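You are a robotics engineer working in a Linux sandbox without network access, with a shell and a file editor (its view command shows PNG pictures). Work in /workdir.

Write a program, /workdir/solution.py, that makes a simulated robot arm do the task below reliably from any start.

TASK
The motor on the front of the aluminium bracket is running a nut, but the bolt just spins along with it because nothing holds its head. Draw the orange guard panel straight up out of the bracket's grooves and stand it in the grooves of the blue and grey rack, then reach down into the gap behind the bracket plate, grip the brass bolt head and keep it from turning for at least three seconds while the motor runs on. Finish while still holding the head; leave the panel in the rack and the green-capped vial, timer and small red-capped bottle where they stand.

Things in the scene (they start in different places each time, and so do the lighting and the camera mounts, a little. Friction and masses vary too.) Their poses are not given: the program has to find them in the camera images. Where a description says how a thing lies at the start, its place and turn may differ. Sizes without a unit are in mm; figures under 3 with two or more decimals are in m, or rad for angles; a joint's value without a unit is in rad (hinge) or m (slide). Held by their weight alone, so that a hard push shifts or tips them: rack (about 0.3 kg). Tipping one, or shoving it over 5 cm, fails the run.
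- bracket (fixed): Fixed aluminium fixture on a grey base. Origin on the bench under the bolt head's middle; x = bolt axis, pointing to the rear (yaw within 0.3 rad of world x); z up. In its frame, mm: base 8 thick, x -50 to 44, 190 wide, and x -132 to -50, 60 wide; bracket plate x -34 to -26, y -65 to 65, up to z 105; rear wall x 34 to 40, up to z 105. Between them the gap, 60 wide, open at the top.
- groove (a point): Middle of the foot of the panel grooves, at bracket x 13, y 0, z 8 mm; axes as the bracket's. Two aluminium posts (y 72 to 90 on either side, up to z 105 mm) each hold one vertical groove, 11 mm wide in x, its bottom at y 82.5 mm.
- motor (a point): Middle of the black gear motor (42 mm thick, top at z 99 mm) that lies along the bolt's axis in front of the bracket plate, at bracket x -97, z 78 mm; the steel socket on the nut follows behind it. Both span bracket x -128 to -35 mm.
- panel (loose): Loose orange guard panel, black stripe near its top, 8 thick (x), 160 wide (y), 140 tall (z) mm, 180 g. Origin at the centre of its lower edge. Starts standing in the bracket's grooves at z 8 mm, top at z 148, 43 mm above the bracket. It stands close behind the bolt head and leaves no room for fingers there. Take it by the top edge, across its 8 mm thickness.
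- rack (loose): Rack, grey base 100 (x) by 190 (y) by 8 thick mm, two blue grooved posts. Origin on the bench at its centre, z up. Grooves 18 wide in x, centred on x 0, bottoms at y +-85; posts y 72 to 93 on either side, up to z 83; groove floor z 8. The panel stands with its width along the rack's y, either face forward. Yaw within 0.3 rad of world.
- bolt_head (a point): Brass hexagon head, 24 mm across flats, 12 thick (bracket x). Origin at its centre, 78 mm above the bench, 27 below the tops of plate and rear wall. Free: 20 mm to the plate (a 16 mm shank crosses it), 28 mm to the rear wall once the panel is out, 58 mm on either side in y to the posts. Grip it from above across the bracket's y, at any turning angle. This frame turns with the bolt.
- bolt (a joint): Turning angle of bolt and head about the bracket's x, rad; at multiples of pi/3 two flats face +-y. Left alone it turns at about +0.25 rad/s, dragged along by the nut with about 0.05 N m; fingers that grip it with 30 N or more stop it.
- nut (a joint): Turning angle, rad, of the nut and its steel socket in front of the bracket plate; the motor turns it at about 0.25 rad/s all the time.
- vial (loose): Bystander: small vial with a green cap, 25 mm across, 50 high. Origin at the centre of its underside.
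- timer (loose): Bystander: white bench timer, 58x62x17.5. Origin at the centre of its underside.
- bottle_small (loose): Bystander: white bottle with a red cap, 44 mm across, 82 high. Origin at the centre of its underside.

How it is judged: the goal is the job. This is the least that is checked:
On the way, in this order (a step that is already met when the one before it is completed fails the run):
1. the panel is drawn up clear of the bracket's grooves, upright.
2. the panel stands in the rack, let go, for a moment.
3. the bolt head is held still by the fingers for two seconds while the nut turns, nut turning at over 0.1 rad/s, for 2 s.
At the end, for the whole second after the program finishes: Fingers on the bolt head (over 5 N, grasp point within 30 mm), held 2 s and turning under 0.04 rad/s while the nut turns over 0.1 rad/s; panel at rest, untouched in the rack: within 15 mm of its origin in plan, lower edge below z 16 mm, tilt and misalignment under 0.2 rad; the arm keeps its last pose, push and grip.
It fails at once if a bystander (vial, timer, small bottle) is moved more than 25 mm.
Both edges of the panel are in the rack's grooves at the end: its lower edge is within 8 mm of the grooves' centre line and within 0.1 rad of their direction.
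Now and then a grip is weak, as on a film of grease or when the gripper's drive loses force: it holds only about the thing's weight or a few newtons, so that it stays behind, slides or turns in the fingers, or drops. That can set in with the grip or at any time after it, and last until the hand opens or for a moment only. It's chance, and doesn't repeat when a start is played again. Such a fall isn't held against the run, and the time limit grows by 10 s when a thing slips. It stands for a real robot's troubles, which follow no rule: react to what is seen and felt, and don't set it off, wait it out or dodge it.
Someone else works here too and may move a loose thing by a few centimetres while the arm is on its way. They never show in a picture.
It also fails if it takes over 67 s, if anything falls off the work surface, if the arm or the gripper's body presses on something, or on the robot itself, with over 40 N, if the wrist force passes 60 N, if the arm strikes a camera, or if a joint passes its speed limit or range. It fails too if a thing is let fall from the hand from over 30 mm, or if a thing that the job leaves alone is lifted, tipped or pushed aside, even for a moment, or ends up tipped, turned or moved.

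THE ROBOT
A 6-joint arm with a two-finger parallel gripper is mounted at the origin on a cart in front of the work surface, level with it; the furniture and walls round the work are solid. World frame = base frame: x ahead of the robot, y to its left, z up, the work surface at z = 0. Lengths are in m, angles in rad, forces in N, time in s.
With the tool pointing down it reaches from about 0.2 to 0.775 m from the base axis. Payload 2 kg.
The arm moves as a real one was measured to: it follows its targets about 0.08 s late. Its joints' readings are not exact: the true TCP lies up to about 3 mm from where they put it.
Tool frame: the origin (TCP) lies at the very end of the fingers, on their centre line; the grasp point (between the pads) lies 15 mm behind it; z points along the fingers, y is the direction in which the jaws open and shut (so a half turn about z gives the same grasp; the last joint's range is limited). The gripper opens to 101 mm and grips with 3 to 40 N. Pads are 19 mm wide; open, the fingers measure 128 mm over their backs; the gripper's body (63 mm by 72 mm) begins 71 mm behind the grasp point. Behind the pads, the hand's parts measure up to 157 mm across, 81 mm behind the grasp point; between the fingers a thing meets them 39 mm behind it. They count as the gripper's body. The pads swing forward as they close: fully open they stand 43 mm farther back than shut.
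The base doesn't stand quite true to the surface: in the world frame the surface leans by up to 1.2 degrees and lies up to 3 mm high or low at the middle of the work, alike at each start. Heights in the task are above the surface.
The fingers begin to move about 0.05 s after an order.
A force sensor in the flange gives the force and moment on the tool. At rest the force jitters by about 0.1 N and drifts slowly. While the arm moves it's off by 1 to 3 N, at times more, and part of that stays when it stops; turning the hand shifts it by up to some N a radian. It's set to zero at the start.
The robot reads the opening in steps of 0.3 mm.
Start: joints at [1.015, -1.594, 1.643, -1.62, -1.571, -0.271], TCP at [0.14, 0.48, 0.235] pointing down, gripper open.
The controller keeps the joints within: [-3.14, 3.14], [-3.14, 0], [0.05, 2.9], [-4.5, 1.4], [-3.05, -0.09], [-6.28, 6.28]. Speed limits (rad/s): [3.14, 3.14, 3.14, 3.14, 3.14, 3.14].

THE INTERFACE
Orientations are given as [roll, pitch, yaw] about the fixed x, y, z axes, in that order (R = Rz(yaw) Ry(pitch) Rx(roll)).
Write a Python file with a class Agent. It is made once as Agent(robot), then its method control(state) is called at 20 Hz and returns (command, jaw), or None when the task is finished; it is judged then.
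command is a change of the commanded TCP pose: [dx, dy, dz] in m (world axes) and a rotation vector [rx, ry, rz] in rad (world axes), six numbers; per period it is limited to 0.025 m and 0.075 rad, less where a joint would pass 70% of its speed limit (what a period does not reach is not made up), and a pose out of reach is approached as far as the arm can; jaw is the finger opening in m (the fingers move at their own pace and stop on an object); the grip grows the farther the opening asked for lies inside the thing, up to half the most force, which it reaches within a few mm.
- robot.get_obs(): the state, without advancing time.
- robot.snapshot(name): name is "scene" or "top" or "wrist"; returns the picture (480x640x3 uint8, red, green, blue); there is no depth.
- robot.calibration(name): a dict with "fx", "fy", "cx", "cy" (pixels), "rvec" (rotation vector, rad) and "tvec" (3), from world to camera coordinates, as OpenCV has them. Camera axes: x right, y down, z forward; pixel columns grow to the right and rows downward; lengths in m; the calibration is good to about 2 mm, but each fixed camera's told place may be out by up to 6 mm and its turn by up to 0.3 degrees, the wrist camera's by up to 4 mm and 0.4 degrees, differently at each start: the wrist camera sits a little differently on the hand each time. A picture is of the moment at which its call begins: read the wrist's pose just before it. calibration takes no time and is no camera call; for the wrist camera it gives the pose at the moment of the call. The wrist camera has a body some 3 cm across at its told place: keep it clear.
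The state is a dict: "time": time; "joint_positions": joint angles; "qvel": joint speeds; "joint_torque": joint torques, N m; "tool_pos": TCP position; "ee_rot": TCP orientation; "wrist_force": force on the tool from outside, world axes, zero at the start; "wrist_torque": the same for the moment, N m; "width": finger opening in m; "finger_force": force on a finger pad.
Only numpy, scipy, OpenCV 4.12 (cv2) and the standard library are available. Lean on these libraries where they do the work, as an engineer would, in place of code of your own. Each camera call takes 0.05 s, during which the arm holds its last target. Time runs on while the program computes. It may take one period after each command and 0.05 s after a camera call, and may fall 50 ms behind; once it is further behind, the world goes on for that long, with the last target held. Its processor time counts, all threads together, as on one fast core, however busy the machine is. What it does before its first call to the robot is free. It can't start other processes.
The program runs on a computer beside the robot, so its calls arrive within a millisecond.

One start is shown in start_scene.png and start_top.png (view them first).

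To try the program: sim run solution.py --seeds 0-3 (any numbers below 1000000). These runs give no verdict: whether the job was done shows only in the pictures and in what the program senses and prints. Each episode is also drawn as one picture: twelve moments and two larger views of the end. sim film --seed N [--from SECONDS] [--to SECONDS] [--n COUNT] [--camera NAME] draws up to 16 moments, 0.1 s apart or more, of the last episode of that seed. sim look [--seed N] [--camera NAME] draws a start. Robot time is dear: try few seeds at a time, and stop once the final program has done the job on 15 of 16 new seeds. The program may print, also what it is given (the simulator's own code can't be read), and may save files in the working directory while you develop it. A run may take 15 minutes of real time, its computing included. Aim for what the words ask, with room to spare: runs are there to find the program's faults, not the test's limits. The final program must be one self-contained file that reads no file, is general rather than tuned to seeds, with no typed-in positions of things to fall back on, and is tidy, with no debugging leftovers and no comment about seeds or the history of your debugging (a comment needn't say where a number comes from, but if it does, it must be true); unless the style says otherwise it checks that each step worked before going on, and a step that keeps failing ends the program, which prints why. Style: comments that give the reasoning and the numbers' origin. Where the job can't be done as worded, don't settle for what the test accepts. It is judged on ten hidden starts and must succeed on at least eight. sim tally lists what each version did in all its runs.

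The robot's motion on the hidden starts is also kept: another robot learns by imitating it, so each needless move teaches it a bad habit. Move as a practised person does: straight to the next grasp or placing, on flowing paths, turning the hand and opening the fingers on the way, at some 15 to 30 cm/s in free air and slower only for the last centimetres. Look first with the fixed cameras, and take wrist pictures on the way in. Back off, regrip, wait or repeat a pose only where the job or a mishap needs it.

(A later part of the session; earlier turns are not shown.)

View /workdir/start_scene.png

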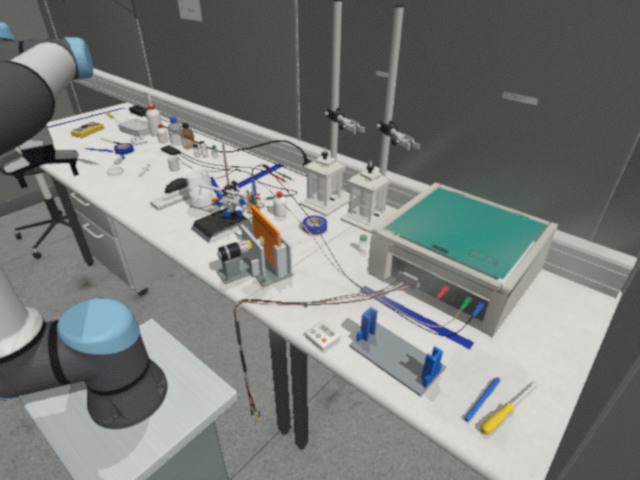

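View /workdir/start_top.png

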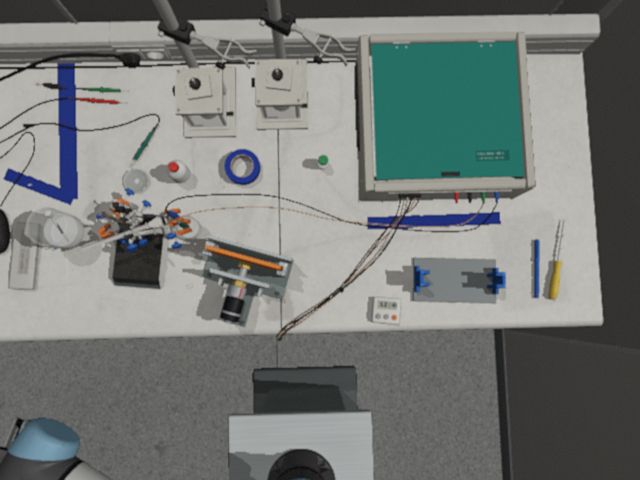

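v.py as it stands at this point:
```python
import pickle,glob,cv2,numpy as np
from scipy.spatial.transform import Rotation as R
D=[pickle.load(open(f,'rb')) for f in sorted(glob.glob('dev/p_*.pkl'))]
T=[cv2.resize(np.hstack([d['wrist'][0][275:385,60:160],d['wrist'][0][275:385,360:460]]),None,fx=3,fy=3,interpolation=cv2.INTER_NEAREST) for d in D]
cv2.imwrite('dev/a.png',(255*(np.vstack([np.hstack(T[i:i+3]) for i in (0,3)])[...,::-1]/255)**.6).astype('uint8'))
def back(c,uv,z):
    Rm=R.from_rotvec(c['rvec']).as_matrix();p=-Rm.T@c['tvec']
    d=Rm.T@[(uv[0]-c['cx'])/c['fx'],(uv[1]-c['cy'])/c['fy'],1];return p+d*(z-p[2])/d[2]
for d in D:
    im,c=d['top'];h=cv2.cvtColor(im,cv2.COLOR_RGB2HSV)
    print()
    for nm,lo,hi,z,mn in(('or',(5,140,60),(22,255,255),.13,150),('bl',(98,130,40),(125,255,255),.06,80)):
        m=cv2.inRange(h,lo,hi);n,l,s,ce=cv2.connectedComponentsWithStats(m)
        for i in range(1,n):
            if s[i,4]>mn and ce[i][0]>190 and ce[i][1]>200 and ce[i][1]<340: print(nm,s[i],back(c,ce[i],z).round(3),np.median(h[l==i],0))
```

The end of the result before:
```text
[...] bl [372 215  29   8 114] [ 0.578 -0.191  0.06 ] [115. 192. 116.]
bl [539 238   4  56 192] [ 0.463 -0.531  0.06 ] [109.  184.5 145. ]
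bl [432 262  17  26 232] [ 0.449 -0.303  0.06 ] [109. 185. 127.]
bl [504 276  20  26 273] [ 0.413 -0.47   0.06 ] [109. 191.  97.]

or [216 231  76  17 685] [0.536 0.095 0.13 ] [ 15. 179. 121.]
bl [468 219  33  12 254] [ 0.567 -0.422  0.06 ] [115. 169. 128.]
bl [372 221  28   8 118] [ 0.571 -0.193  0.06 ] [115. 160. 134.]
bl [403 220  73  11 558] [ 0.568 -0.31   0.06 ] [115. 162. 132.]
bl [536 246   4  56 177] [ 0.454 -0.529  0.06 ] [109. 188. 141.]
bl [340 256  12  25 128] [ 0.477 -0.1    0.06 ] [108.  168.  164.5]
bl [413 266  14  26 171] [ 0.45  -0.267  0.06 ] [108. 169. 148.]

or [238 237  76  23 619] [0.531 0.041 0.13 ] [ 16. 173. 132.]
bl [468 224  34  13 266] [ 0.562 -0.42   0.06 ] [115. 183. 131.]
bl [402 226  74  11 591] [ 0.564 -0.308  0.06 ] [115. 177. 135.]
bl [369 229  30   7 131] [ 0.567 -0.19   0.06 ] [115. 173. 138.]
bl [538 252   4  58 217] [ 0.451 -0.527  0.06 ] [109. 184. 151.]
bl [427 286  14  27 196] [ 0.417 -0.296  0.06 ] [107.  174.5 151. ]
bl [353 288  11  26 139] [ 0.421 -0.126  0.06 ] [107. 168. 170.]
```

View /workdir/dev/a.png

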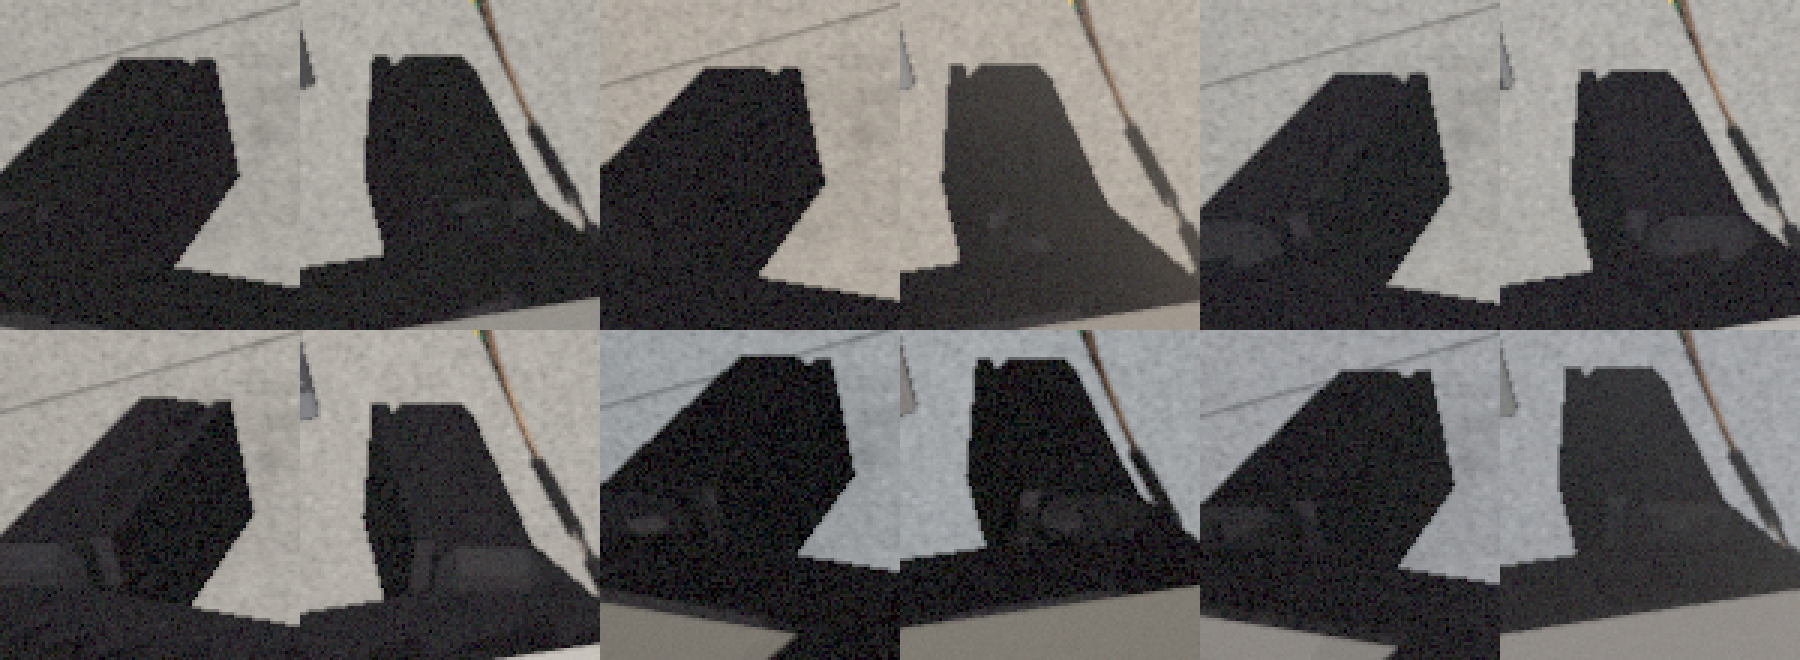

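```bash
cd /workdir; cat > probe2.py <<'E'
import numpy as np, cv2, pickle, time
from scipy.spatial.transform import Rotation as R
def back(c,uv,z):
    Rm=R.from_rotvec(c['rvec']).as_matrix();p=-Rm.T@c['tvec']
    d=Rm.T@[(uv[0]-c['cx'])/c['fx'],(uv[1]-c['cy'])/c['fy'],1];return p+d*(z-p[2])/d[2]
class Agent:
    def __init__(s, robot):
        s.r=robot;s.shots=[];s.log=[];o=robot.get_obs()
        s.p=o['tool_pos'].copy();s.yaw=o['ee_rot'][2];s.jaw=.101;s.g=s.run()
    def snap(s,n,tag):
        o=s.r.get_obs();c=s.r.calibration(n);im=s.r.snapshot(n);s.shots.append((tag,n,im,c,o));return im,c
    def go(s,p,yaw,T,snap=None):
        p0,y0=s.p.copy(),s.yaw;n=int(T*20)
        for i in range(1,n+1):
            u=i/n;u=u*u*(3-2*u);q=p0+(p-p0)*u;y=y0+(yaw-y0)*u
            if snap and i%10==0: s.snap('wrist',snap)
            c=np.r_[q-s.p,0,0,y-s.yaw];s.p,s.yaw=q,y;yield c
        for i in range(6): yield np.zeros(6)
    def run(s):
        s.snap('wrist','start');s.snap('scene','start');im,c=s.snap('top','start')
        h=cv2.cvtColor(im,cv2.COLOR_RGB2HSV)
        n,l,st,ce=cv2.connectedComponentsWithStats(cv2.inRange(h,(5,140,60),(22,255,255)))
        i=1+np.argmax(st[1:,4]);P=np.array([back(c,(u,v),.13) for v,u in np.argwhere(l==i)]);pc=P.mean(0)
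        a=np.linalg.svd(P-pc,full_matrices=False)[2][0];a*=np.sign(a[1]);py=np.arctan2(a[1],a[0])
        n,l,st,ce=cv2.connectedComponentsWithStats(cv2.inRange(h,(100,130,40),(111,255,255)))
        B=[back(c,ce[i],.06) for i in range(1,n) if st[i,4]>80 and st[i,3]<35 and st[i,2]<30 and ce[i][0]>310 and ce[i][1]>230]
        B.sort(key=lambda b:b[1]);print(pc,py,B);rc=(B[0]+B[1])/2;a=B[1]-B[0];ry=np.arctan2(a[1],a[0])
        s.jaw=.04
        yield from s.go(np.r_[pc[:2],.22],py,2.5,'in')
        for n in('wrist','top','scene'):s.snap(n,'p22')
        yield from s.go(np.r_[pc[:2],.17],py,.6);s.snap('wrist','p17')
        s.jaw=.008
        yield from s.go(np.r_[pc[:2],.24],py,.7)
        yield from s.go(np.r_[rc[:2],.24],ry,2,'tr')
        for n in('wrist','top','scene'):s.snap(n,'r24')
        s.jaw=.06
        yield from s.go(np.r_[rc[:2],.11],ry,1);s.snap('wrist','r11')
        yield from s.go(np.r_[rc[:2],.19],ry-np.pi/2,1.8);s.snap('wrist','r19y')
        s.jaw=.045
        yield from s.go(np.r_[pc[:2],.19],py-np.pi/2,2);
        for n in('wrist','top','scene'):s.snap(n,'b19')
        pickle.dump((s.shots,s.log),open('dev/q_%.3f.pkl'%pc[1],'wb'))
    def control(s,st):
        s.log.append((st,s.p.copy(),s.yaw,s.jaw))
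        c=next(s.g,None)
        return None if c is None else (c,s.jaw)
E
sim run probe2.py --seeds 0; sim run probe2.py --seeds 4; ls dev pics
cat > v.py <<'E'
import pickle,glob,cv2,numpy as np,sys
for k,f in enumerate(sorted(glob.glob('dev/q_*.pkl'))):
    S,L=pickle.load(open(f,'rb'))
    T=[cv2.putText(s[2].copy(),s[0],(5,20),0,.7,(255,0,0),2) for s in S if s[0] not in('start',)and (s[1]=='wrist' or s[0]=='r24')]
    T=T[2:]
    while len(T)%3:T.append(T[0]*0)
    cv2.imwrite('dev/a%d.png'%k,np.vstack([np.hstack(T[i:i+3]) for i in range(0,len(T),3)])[...,::-1])
E
python3 v.py
```

View /workdir/dev/a0.png

View /workdir/dev/a1.png

```text
seed 0: ran (15.2 s)
  peaks (forces smoothed over 0.04 s; joint_speed as a share of its limit): {'wrist_N': 3.19, 'joint_speed': 0.41}
  printed:
    [0.52533907 0.05630878 0.13      ] 1.2718597958403168 [array([ 0.44542042, -0.31479536,  0.06      ]), array([ 0.49625392, -0.15420937,  0.06      ])]
seed 0 drawn, picture: /workdir/pics/film_7_0.png
1 run
seed 4: ran (15.2 s)
  peaks (forces smoothed over 0.04 s; joint_speed as a share of its limit): {'wrist_N': 3.28, 'joint_speed': 0.41}
  printed:
    [0.53078494 0.04069879 0.13      ] 1.3103479822693915 [array([ 0.41700796, -0.29621818,  0.06      ]), array([ 0.42074518, -0.12645271,  0.06      ])]
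seed 4 drawn, picture: /workdir/pics/film_8_4.png
1 run
dev:
a.png
b.png
c.png
p_1799213327902.pkl
p_1799213328002.pkl
p_1799213328179.pkl
p_1799213328805.pkl
p_1799213332087.pkl
p_1799213332219.pkl
q_0.041.pkl
q_0.056.pkl

pics:
film_7_0.png
film_8_4.png
```

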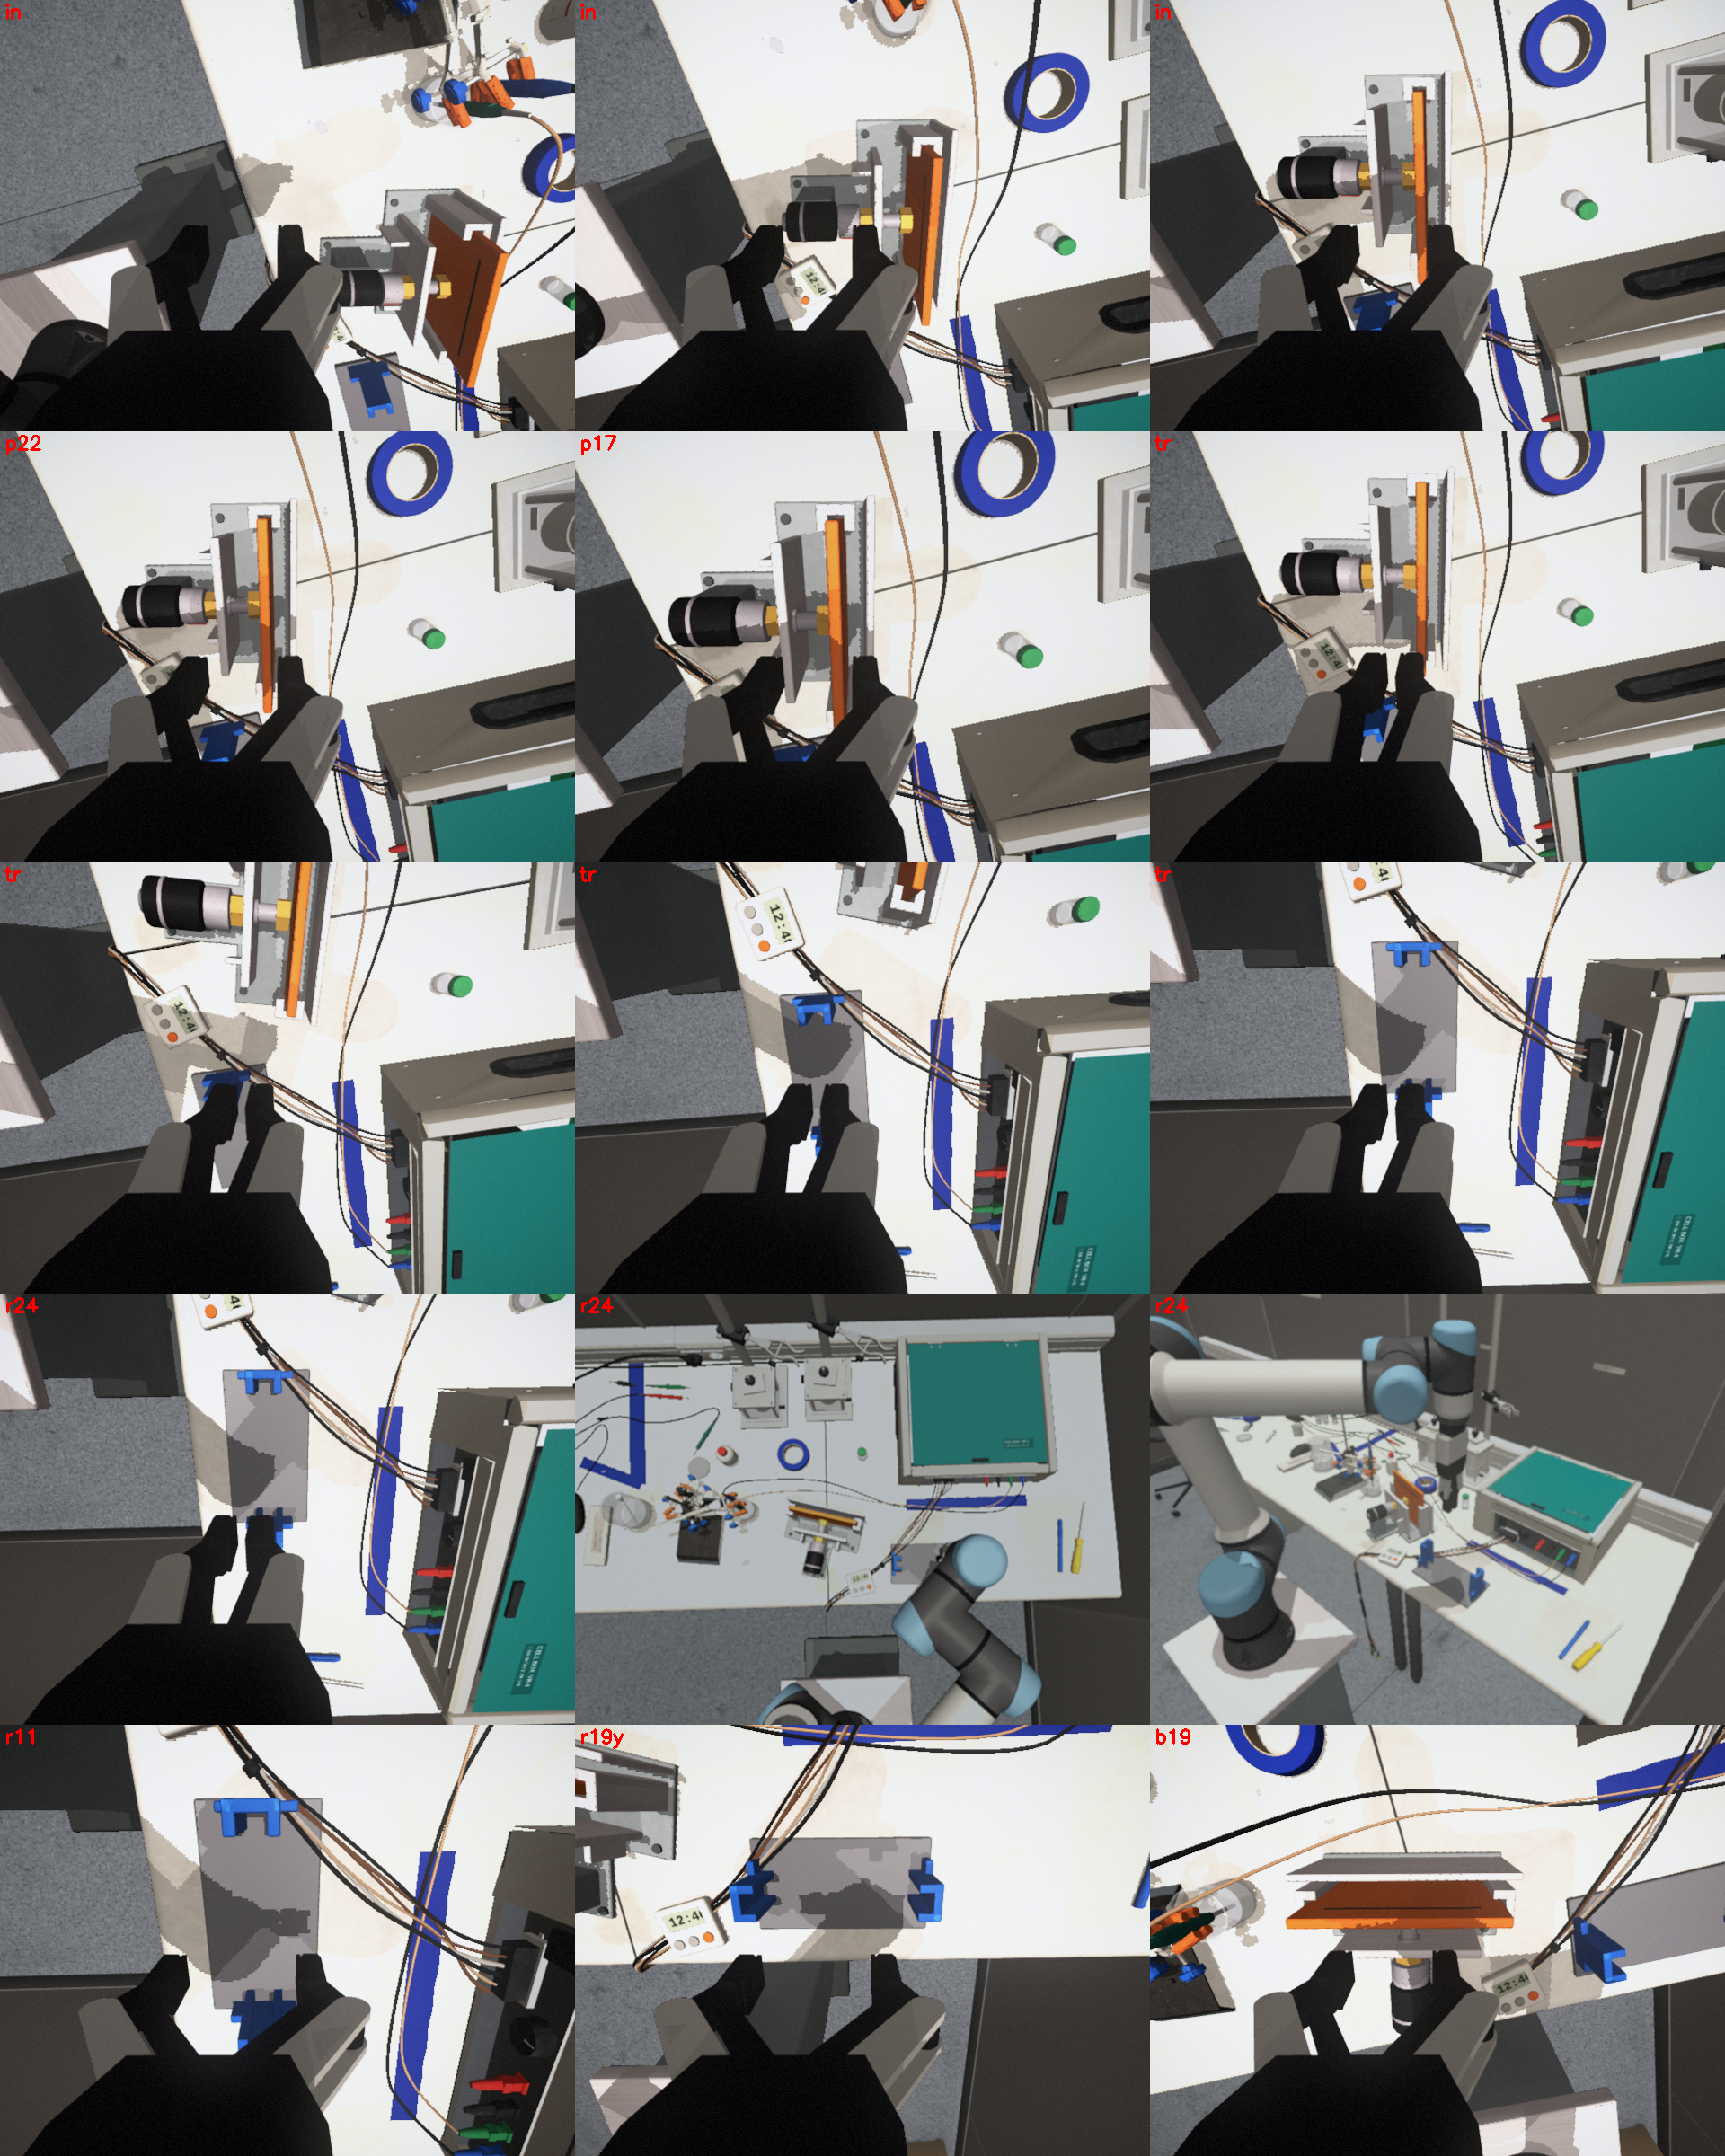

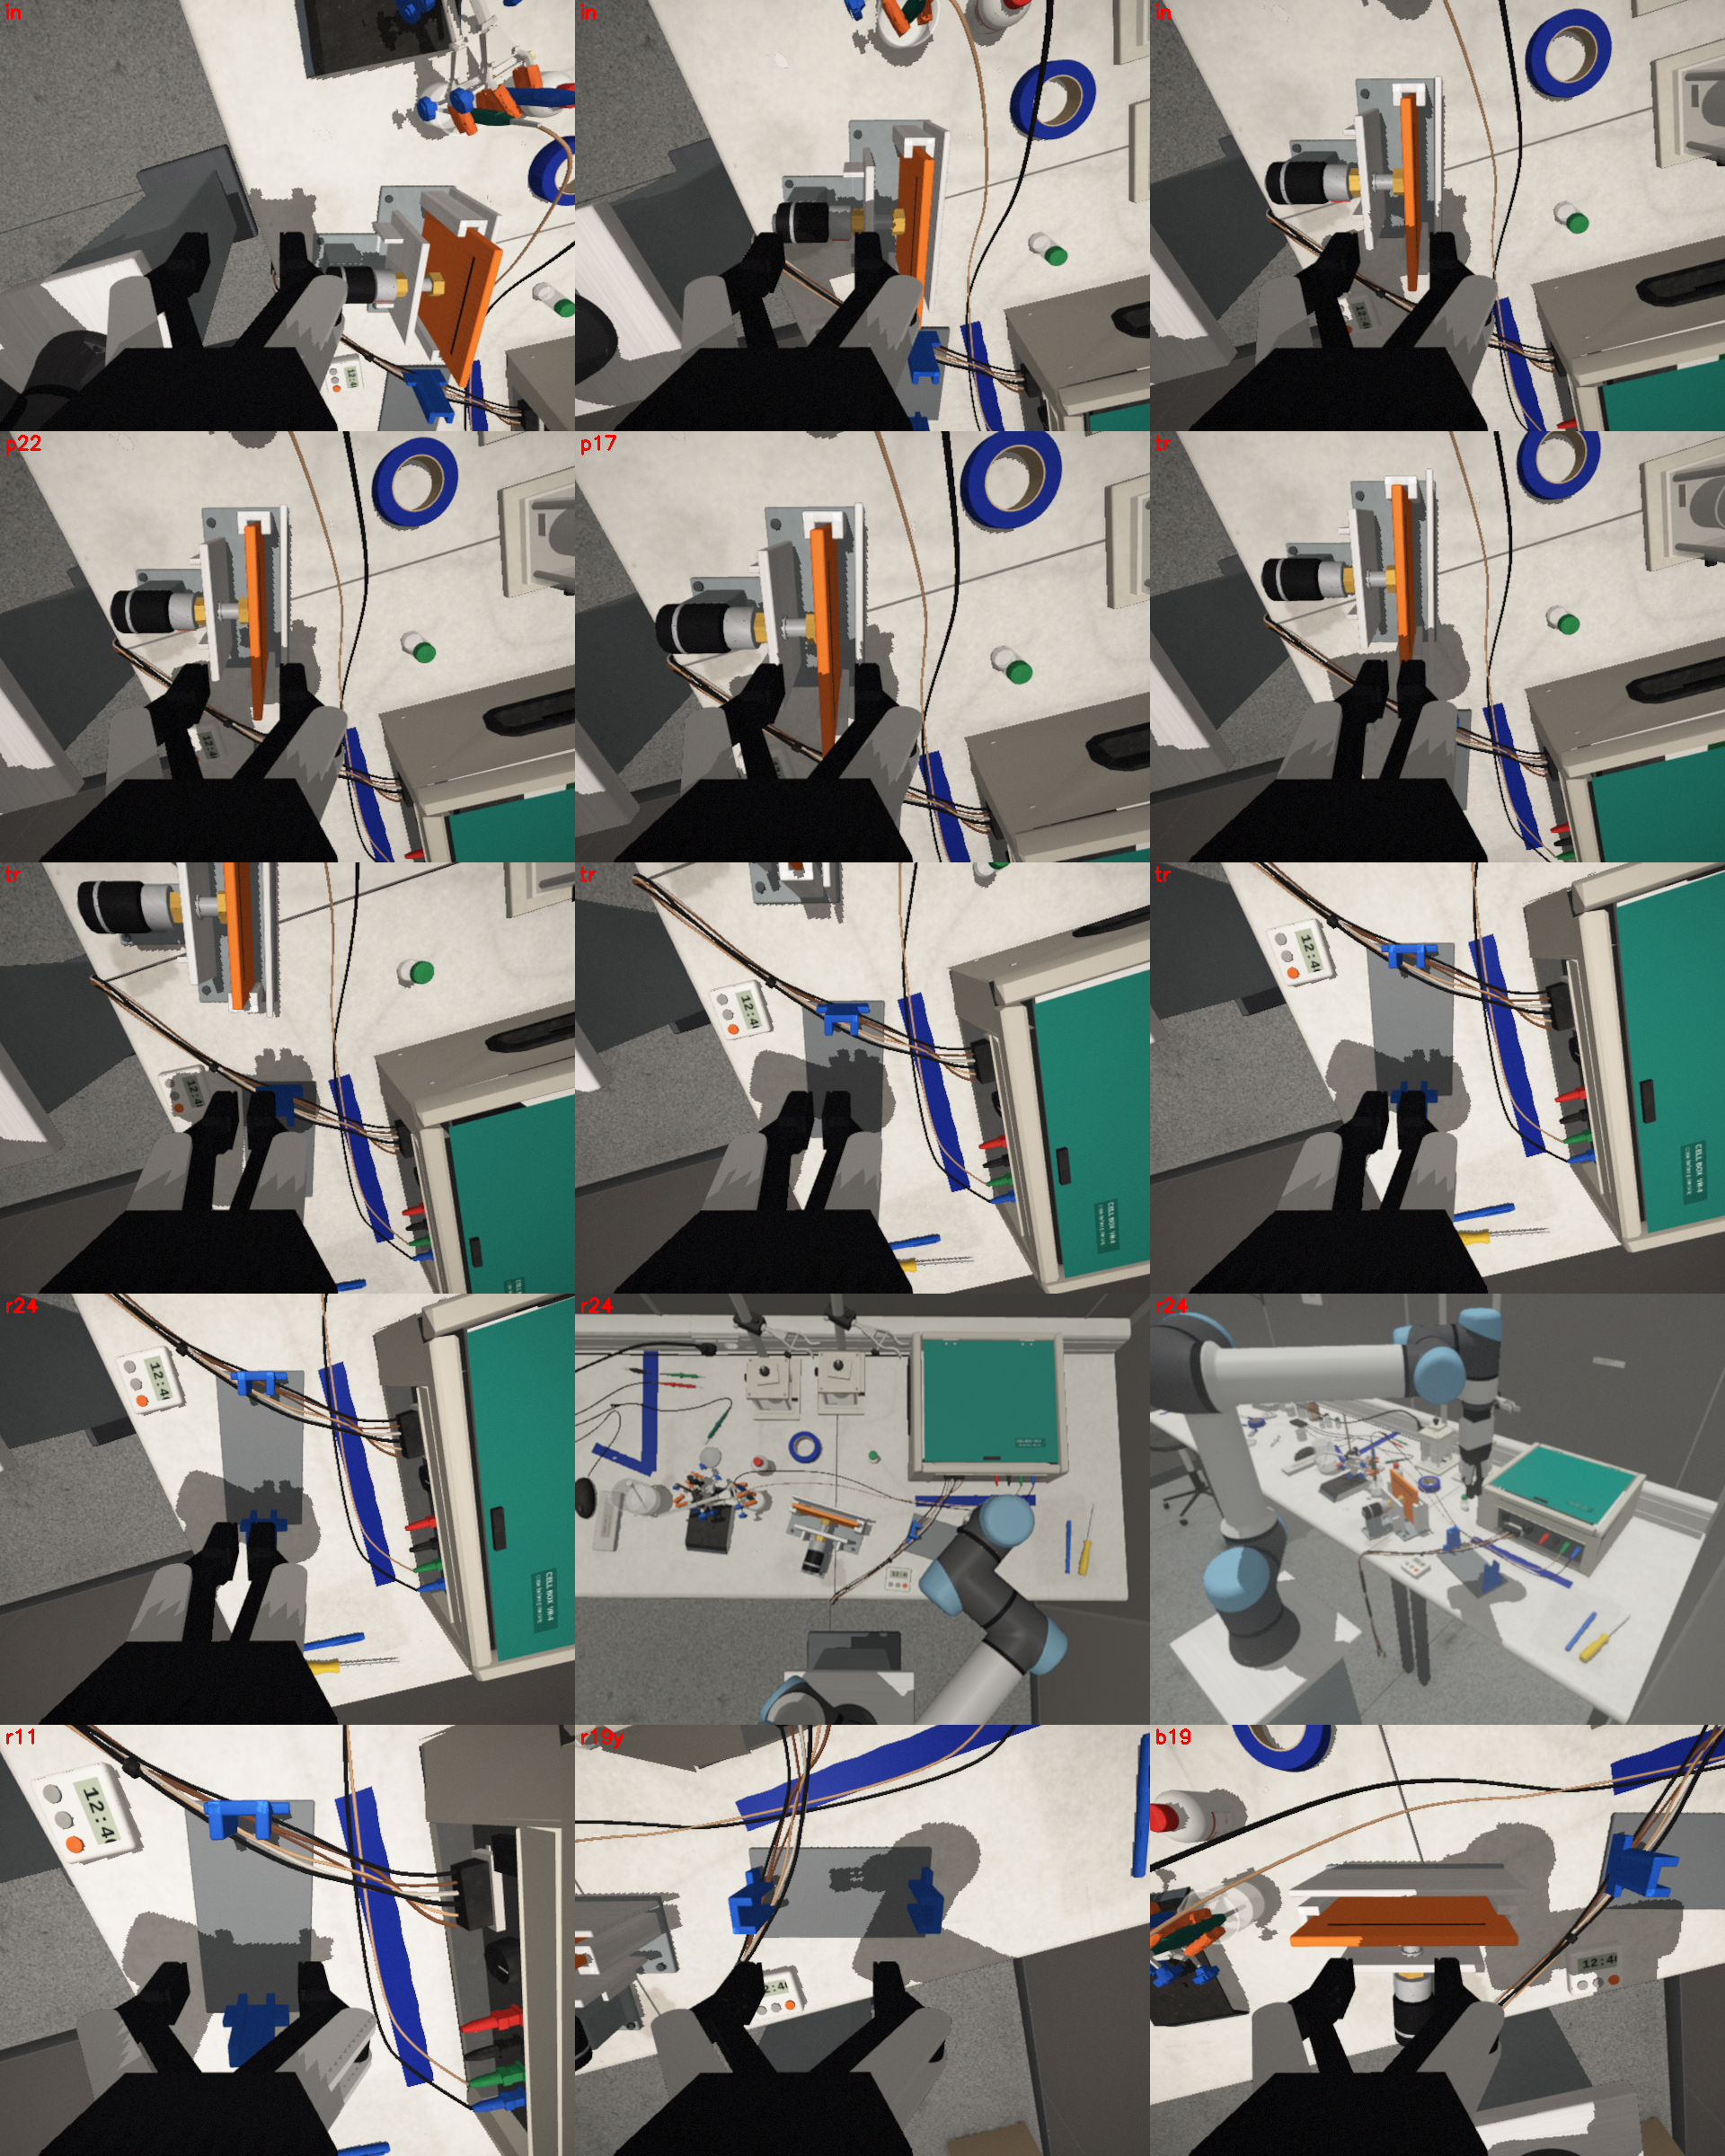

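```bash
cd /workdir; cat > v.py <<'E'
import pickle,glob,cv2,numpy as np,sys
np.set_printoptions(precision=4,suppress=True,linewidth=200)
rows=[]
for k,f in enumerate(sorted(glob.glob('dev/q_*.pkl'))):
    S,L=pickle.load(open(f,'rb'))
    d={s[0]:s[2] for s in S if s[1]=='wrist'}
    rows.append(np.hstack([cv2.resize(x,None,fx=4,fy=4,interpolation=cv2.INTER_CUBIC) for x in (d['r11'][50:180,210:360],d['r19y'][125:255,160:260],d['r19y'][125:255,340:440],d['b19'][140:270,500:640])]))
cv2.imwrite('dev/a.png',np.vstack(rows)[...,::-1])
for st,p,y,j in L[:130:2]: print(round(st['time'],2),p,(st['tool_pos']-p)*1e3,round(st['ee_rot'][2]-y,4),st['wrist_force'].round(1),st['wrist_torque'].round(2),j,st['width'],st['finger_force'])
E
python3 v.py
```

View /workdir/dev/a.png

```text
0.0 [0.1405 0.4799 0.235 ] [0. 0. 0.] 0.0 [0. 0. 0.] [-0. -0.  0.] 0.101 0.10082 0.0
0.25 [0.1423 0.4779 0.2349] [-1.4309  1.5854  0.0608] 0.0001 [-0.5  0.2 -0.2] [ 0.06  0.06 -0.01] 0.04 0.098264 0.0
0.35 [0.1475 0.4722 0.2347] [-3.9536  4.2614  0.0532] 0.0004 [-0.8  1.6  0.3] [0.07 0.08 0.02] 0.04 0.09002800000000001 0.0
0.45 [0.1558 0.463  0.2344] [-6.2645  6.885   0.2106] 0.0006 [-0.6  0.7  0.3] [ 0.07  0.07 -0.  ] 0.04 0.078668 0.0
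0.55 [0.1669 0.4508 0.234 ] [-8.3496  9.2179  0.3029] 0.0006 [-0.9  1.  -1.1] [0.07 0.07 0.  ] 0.04 0.064184 0.0
0.7 [0.1805 0.4358 0.2334] [-7.434   8.2473  0.3177] -0.0001 [-2.4  1.7 -0.3] [ 0.21  0.2  -0.  ] 0.04 0.040328 0.0
0.8 [0.1963 0.4184 0.2328] [-11.7072  12.9664   0.4612] 0.001 [-1.4  1.2 -0.6] [0.11 0.08 0.01] 0.04 0.040044 0.0
0.9 [0.2141 0.3988 0.2321] [-13.2731  14.7696   0.5323] 0.0009 [-1.1  0.2 -0.4] [0.06 0.05 0.01] 0.04 0.040044 0.0
1.0 [0.2335 0.3775 0.2314] [-14.4477  16.1328   0.6022] 0.0008 [-0.6  0.8 -0.9] [ 0.05  0.06 -0.  ] 0.04 0.040044 0.0
1.1 [0.2542 0.3547 0.2306] [-15.4124  17.2537   0.6517] 0.0008 [-0.5  0.6 -0.6] [ 0.03  0.05 -0.01] 0.04 0.040044 0.0
1.25 [0.2759 0.3308 0.2297] [-11.5297  12.8829   0.4577] -0.0006 [-2.4  2.   0.1] [0.28 0.3  0.01] 0.04 0.040044 0.0
1.35 [0.2984 0.306  0.2288] [-16.4999  18.4662   0.7239] 0.0013 [-1.3  1.6 -1.6] [0.07 0.08 0.02] 0.04 0.040044 0.0
1.45 [0.3214 0.2808 0.2279] [-17.0427  19.2142   0.7742] 0.001 [-0.7 -0.7 -0.3] [0.01 0.03 0.  ] 0.04 0.040044 0.0
1.55 [0.3444 0.2554 0.227 ] [-17.1683  19.3207   0.7301] 0.0007 [-0.5  1.3 -0. ] [ 0.01  0.02 -0.  ] 0.04 0.040044 0.0
1.65 [0.3674 0.2301 0.2262] [-17.0517  19.1943   0.707 ] 0.0006 [0.1 1.5 0.5] [0.02 0.01 0.01] 0.04 0.040044 0.0
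1.8 [0.3899 0.2054 0.2253] [-11.8376  13.0999   0.3183] -0.0008 [-2.4  2.2 -0.4] [ 0.25  0.28 -0.01] 0.04 0.040044 0.0
1.9 [0.4116 0.1815 0.2244] [-15.9545  17.9005   0.7578] 0.001 [-0.1  0.3 -0.1] [ 0.06  0.06 -0.02] 0.04 0.040044 0.0
2.0 [0.4323 0.1587 0.2236] [-15.4527  17.3697   0.6991] 0.0007 [-0.4  0.2 -0.1] [-0.01 -0.01 -0.  ] 0.04 0.040044 0.0
2.1 [0.4517 0.1373 0.2229] [-14.464   16.2022   0.6198] 0.0004 [-0.6  0.2  0.5] [-0.02 -0.01  0.  ] 0.04 0.040044 0.0
2.2 [0.4695 0.1178 0.2222] [-13.2567  14.8025   0.5462] 0.0003 [-1.6  0.2 -0.1] [-0.02  0.   -0.02] 0.04 0.040044 0.0
2.35 [0.4853 0.1004 0.2216] [-8.2367  8.954   0.0835] -0.0006 [-1.2  1.3 -0.7] [0.17 0.17 0.  ] 0.04 0.040044 0.0
2.45 [0.4989 0.0854 0.221 ] [-9.991  11.1298  0.4713] 0.0005 [-0.5  1.3 -0.5] [0.02 0.02 0.01] 0.04 0.040044 0.0
2.55 [0.51   0.0731 0.2206] [-8.3093  9.2289  0.3444] 0.0002 [ 0.   0.  -0.4] [-0.04 -0.04  0.02] 0.04 0.040044 0.0
2.65 [0.5183 0.064  0.2203] [-6.2126  6.8424  0.1934] -0.0 [ 0.4 -0.  -0.3] [-0.05 -0.05 -0.  ] 0.04 0.040044 0.0
2.75 [0.5235 0.0583 0.2201] [-3.8832  4.2313  0.0646] -0.0002 [ 0.1  0.4 -0.7] [-0.06 -0.06  0.  ] 0.04 0.040044 0.0
2.9 [0.5253 0.0563 0.22  ] [-0.6376  0.6111 -0.0748] -0.0003 [ 0.2  0.1 -0.2] [ 0.01 -0.01  0.01] 0.04 0.040044 0.0
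3.0 [0.5253 0.0563 0.22  ] [-0.053   0.0148 -0.0542] -0.0002 [-0.   0.1 -0.2] [ 0.01 -0.01 -0.02] 0.04 0.040044 0.0
3.1 [0.5253 0.0563 0.22  ] [-0.0018 -0.0178 -0.0227] -0.0001 [ 0.1  0.8 -0.3] [ 0.02 -0.01  0.01] 0.04 0.040044 0.0
3.2 [0.5253 0.0563 0.22  ] [ 0.     -0.0016 -0.0093] -0.0 [-0.   0.5 -0.3] [ 0.02  0.01 -0.02] 0.04 0.040044 0.0
3.45 [0.5253 0.0563 0.2163] [ 0.0901 -0.013   3.0226] -0.0 [-0.4  0.5  0.8] [-0.    0.02 -0.01] 0.04 0.040044 0.0
3.55 [0.5253 0.0563 0.207 ] [ 0.1768 -0.0261  7.0598] -0.0 [-0.  -0.1  0.2] [ 0.02  0.   -0.01] 0.04 0.040044 0.0
3.65 [0.5253 0.0563 0.195 ] [ 0.1431 -0.021   9.0991] -0.0 [-0.6  0.4  0. ] [ 0.02  0.02 -0.01] 0.04 0.040044 0.0
3.75 [0.5253 0.0563 0.183 ] [ 0.0646 -0.0092  9.0152] -0.0 [-0.2  0.3 -0.5] [ 0.01  0.01 -0.  ] 0.04 0.040044 0.0
3.85 [0.5253 0.0563 0.1737] [-0.0431  0.0071  6.8346] -0.0 [ 0.1 -0.1  0.1] [-0.    0.04  0.01] 0.04 0.040044 0.0
3.95 [0.5253 0.0563 0.17  ] [-0.1598  0.0225  2.5612] -0.0 [-0.3  0.4 -0.8] [-0.01  0.02  0.  ] 0.04 0.040044 0.0
4.05 [0.5253 0.0563 0.17  ] [-0.1341  0.0146  0.0543] -0.0 [-0.2  0.5 -0.2] [0.02 0.01 0.  ] 0.04 0.040044 0.0
4.15 [0.5253 0.0563 0.17  ] [-0.0275 -0.0015 -0.0325] -0.0 [-0.4  0.8  0.3] [ 0.01  0.01 -0.01] 0.04 0.040044 0.0
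4.25 [0.5253 0.0563 0.17  ] [-0.0057  0.0014 -0.0115] -0.0 [-0.   0.7  0.3] [ 0.02 -0.02  0.  ] 0.04 0.040044 0.0
4.4 [0.5253 0.0563 0.1739] [-0.1041  0.0141 -3.1709] -0.0 [-0.5  0.5 -0.8] [ 0.   -0.01 -0.01] 0.008 0.034932000000000005 0.0
4.5 [0.5253 0.0563 0.1839] [-0.1867  0.0266 -7.6536] -0.0 [ 0.1  0.  -1.4] [-0.01 -0.03 -0.01] 0.008 0.022152 0.0
4.6 [0.5253 0.0563 0.1976] [ -0.1056   0.0143 -10.3752] -0.0 [ 0.4  0.6 -1. ] [-0.01 -0.02  0.  ] 0.008 0.009656000000000001 0.0
4.7 [0.5253 0.0563 0.2124] [ -0.0069   0.0016 -11.2124] 0.0 [-0.4 -0.4 -0.2] [0.01 0.01 0.01] 0.008 0.007952 0.0
4.8 [0.5253 0.0563 0.2261] [  0.0722  -0.0103 -10.2083] 0.0 [-0.4 -0.  -0.9] [-0.02  0.   -0.02] 0.008 0.007952 0.0
4.9 [0.5253 0.0563 0.2361] [ 0.1329 -0.0195 -7.3592] -0.0 [ 0.3 -0.2  0.1] [ 0.01  0.   -0.01] 0.008 0.007952 0.0
5.0 [0.5253 0.0563 0.24  ] [ 0.1784 -0.0263 -2.6785] 0.0 [ 0.  -0.1  0.2] [0.01 0.   0.01] 0.008 0.007952 0.0
5.1 [0.5253 0.0563 0.24  ] [ 0.1353 -0.0198 -0.0427] -0.0 [-0.2  0.  -0.4] [ 0.    0.02 -0.  ] 0.008 0.007952 0.0
5.2 [0.5253 0.0563 0.24  ] [ 0.0444 -0.0021  0.0375] -0.0 [-0.3 -0.1 -0.6] [-0.01  0.01 -0.  ] 0.008 0.007952 0.0
5.3 [0.5253 0.0563 0.24  ] [-0.      0.0006 -0.0015] -0.0 [-0.   0.1 -0.5] [-0.01  0.01 -0.  ] 0.008 0.007952 0.0
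5.4 [0.5249 0.0542 0.24  ] [ 0.3089  1.7    -0.0014] 0.0001 [-0.2  0.7 -0.7] [ 0.06 -0.02  0.  ] 0.008 0.007952 0.0
5.5 [0.5238 0.0482 0.24  ] [ 0.8424  4.5683 -0.0078] 0.0004 [-0.3  0.5 -0.6] [ 0.09 -0.01 -0.01] 0.008 0.007952 0.0
5.6 [0.522  0.0386 0.24  ] [ 1.3421  7.2041 -0.007 ] 0.0005 [-0.3  1.2  0.1] [ 0.1  -0.01 -0.  ] 0.008 0.007952 0.0
5.7 [0.5197 0.0261 0.24  ] [ 1.7475  9.5097 -0.0623] 0.0005 [ 0.1  0.7 -0. ] [ 0.08 -0.03 -0.  ] 0.008 0.007952 0.0
5.85 [0.5168 0.0109 0.24  ] [1.5956 8.2761 0.0209] -0.0001 [ 0.5  1.9 -0.5] [ 0.24 -0.05 -0.02] 0.008 0.007952 0.0
5.95 [ 0.5136 -0.0065  0.24  ] [ 2.4252 12.931  -0.0249] 0.0007 [1.2 1.  0.3] [ 0.08 -0.03 -0.01] 0.008 0.007952 0.0
6.05 [ 0.51   -0.0256  0.24  ] [ 2.7571 14.413   0.0126] 0.0007 [-0.   0.8  0.1] [ 0.04  0.01 -0.01] 0.008 0.007952 0.0
6.15 [ 0.5062 -0.0461  0.24  ] [ 2.9846 15.3603  0.0584] 0.0006 [-0.1  1.2  0.5] [ 0.06  0.   -0.  ] 0.008 0.007952 0.0
6.25 [ 0.5022 -0.0674  0.24  ] [ 3.0916 16.0138  0.0177] 0.0005 [-0.8  0.5  0.2] [ 0.04  0.   -0.01] 0.008 0.007952 0.0
6.4 [ 0.4981 -0.0891  0.24  ] [ 2.2006 11.4949 -0.0525] -0.0005 [ 0.   2.1 -0.6] [ 0.28 -0.06 -0.02] 0.008 0.007952 0.0
6.5 [ 0.494  -0.1108  0.24  ] [ 3.0968 16.1155  0.0475] 0.0008 [-1.2  0.5 -0.6] [ 0.06 -0.01 -0.02] 0.008 0.007952 0.0
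6.6 [ 0.49   -0.1321  0.24  ] [ 3.1066 16.0472  0.0265] 0.0006 [-0.4 -0.3 -0.4] [-0.01 -0.   -0.02] 0.008 0.007952 0.0
6.7 [ 0.4862 -0.1526  0.24  ] [ 2.9729 15.3551  0.0139] 0.0004 [1.6 0.4 0.5] [ 0.01  0.01 -0.01] 0.008 0.007952 0.0
6.8 [ 0.4826 -0.1717  0.24  ] [ 2.7675 14.3511  0.005 ] 0.0003 [-0.5  0.2 -0.5] [-0.01  0.02 -0.02] 0.008 0.007952 0.0
6.95 [ 0.4794 -0.1891  0.24  ] [ 1.6755  8.9585 -0.1062] -0.0005 [-0.2  1.6  0.3] [ 0.2  -0.03  0.01] 0.008 0.007952 0.0
7.05 [ 0.4765 -0.2043  0.24  ] [ 2.1513 11.2142  0.032 ] 0.0005 [-0.   0.   0.6] [ 0.01  0.01 -0.01] 0.008 0.007952 0.0
7.15 [ 0.4741 -0.2168  0.24  ] [ 1.8125  9.4421 -0.0187] 0.0002 [0.3 0.4 0.9] [-0.05  0.03  0.02] 0.008 0.007952 0.0
```

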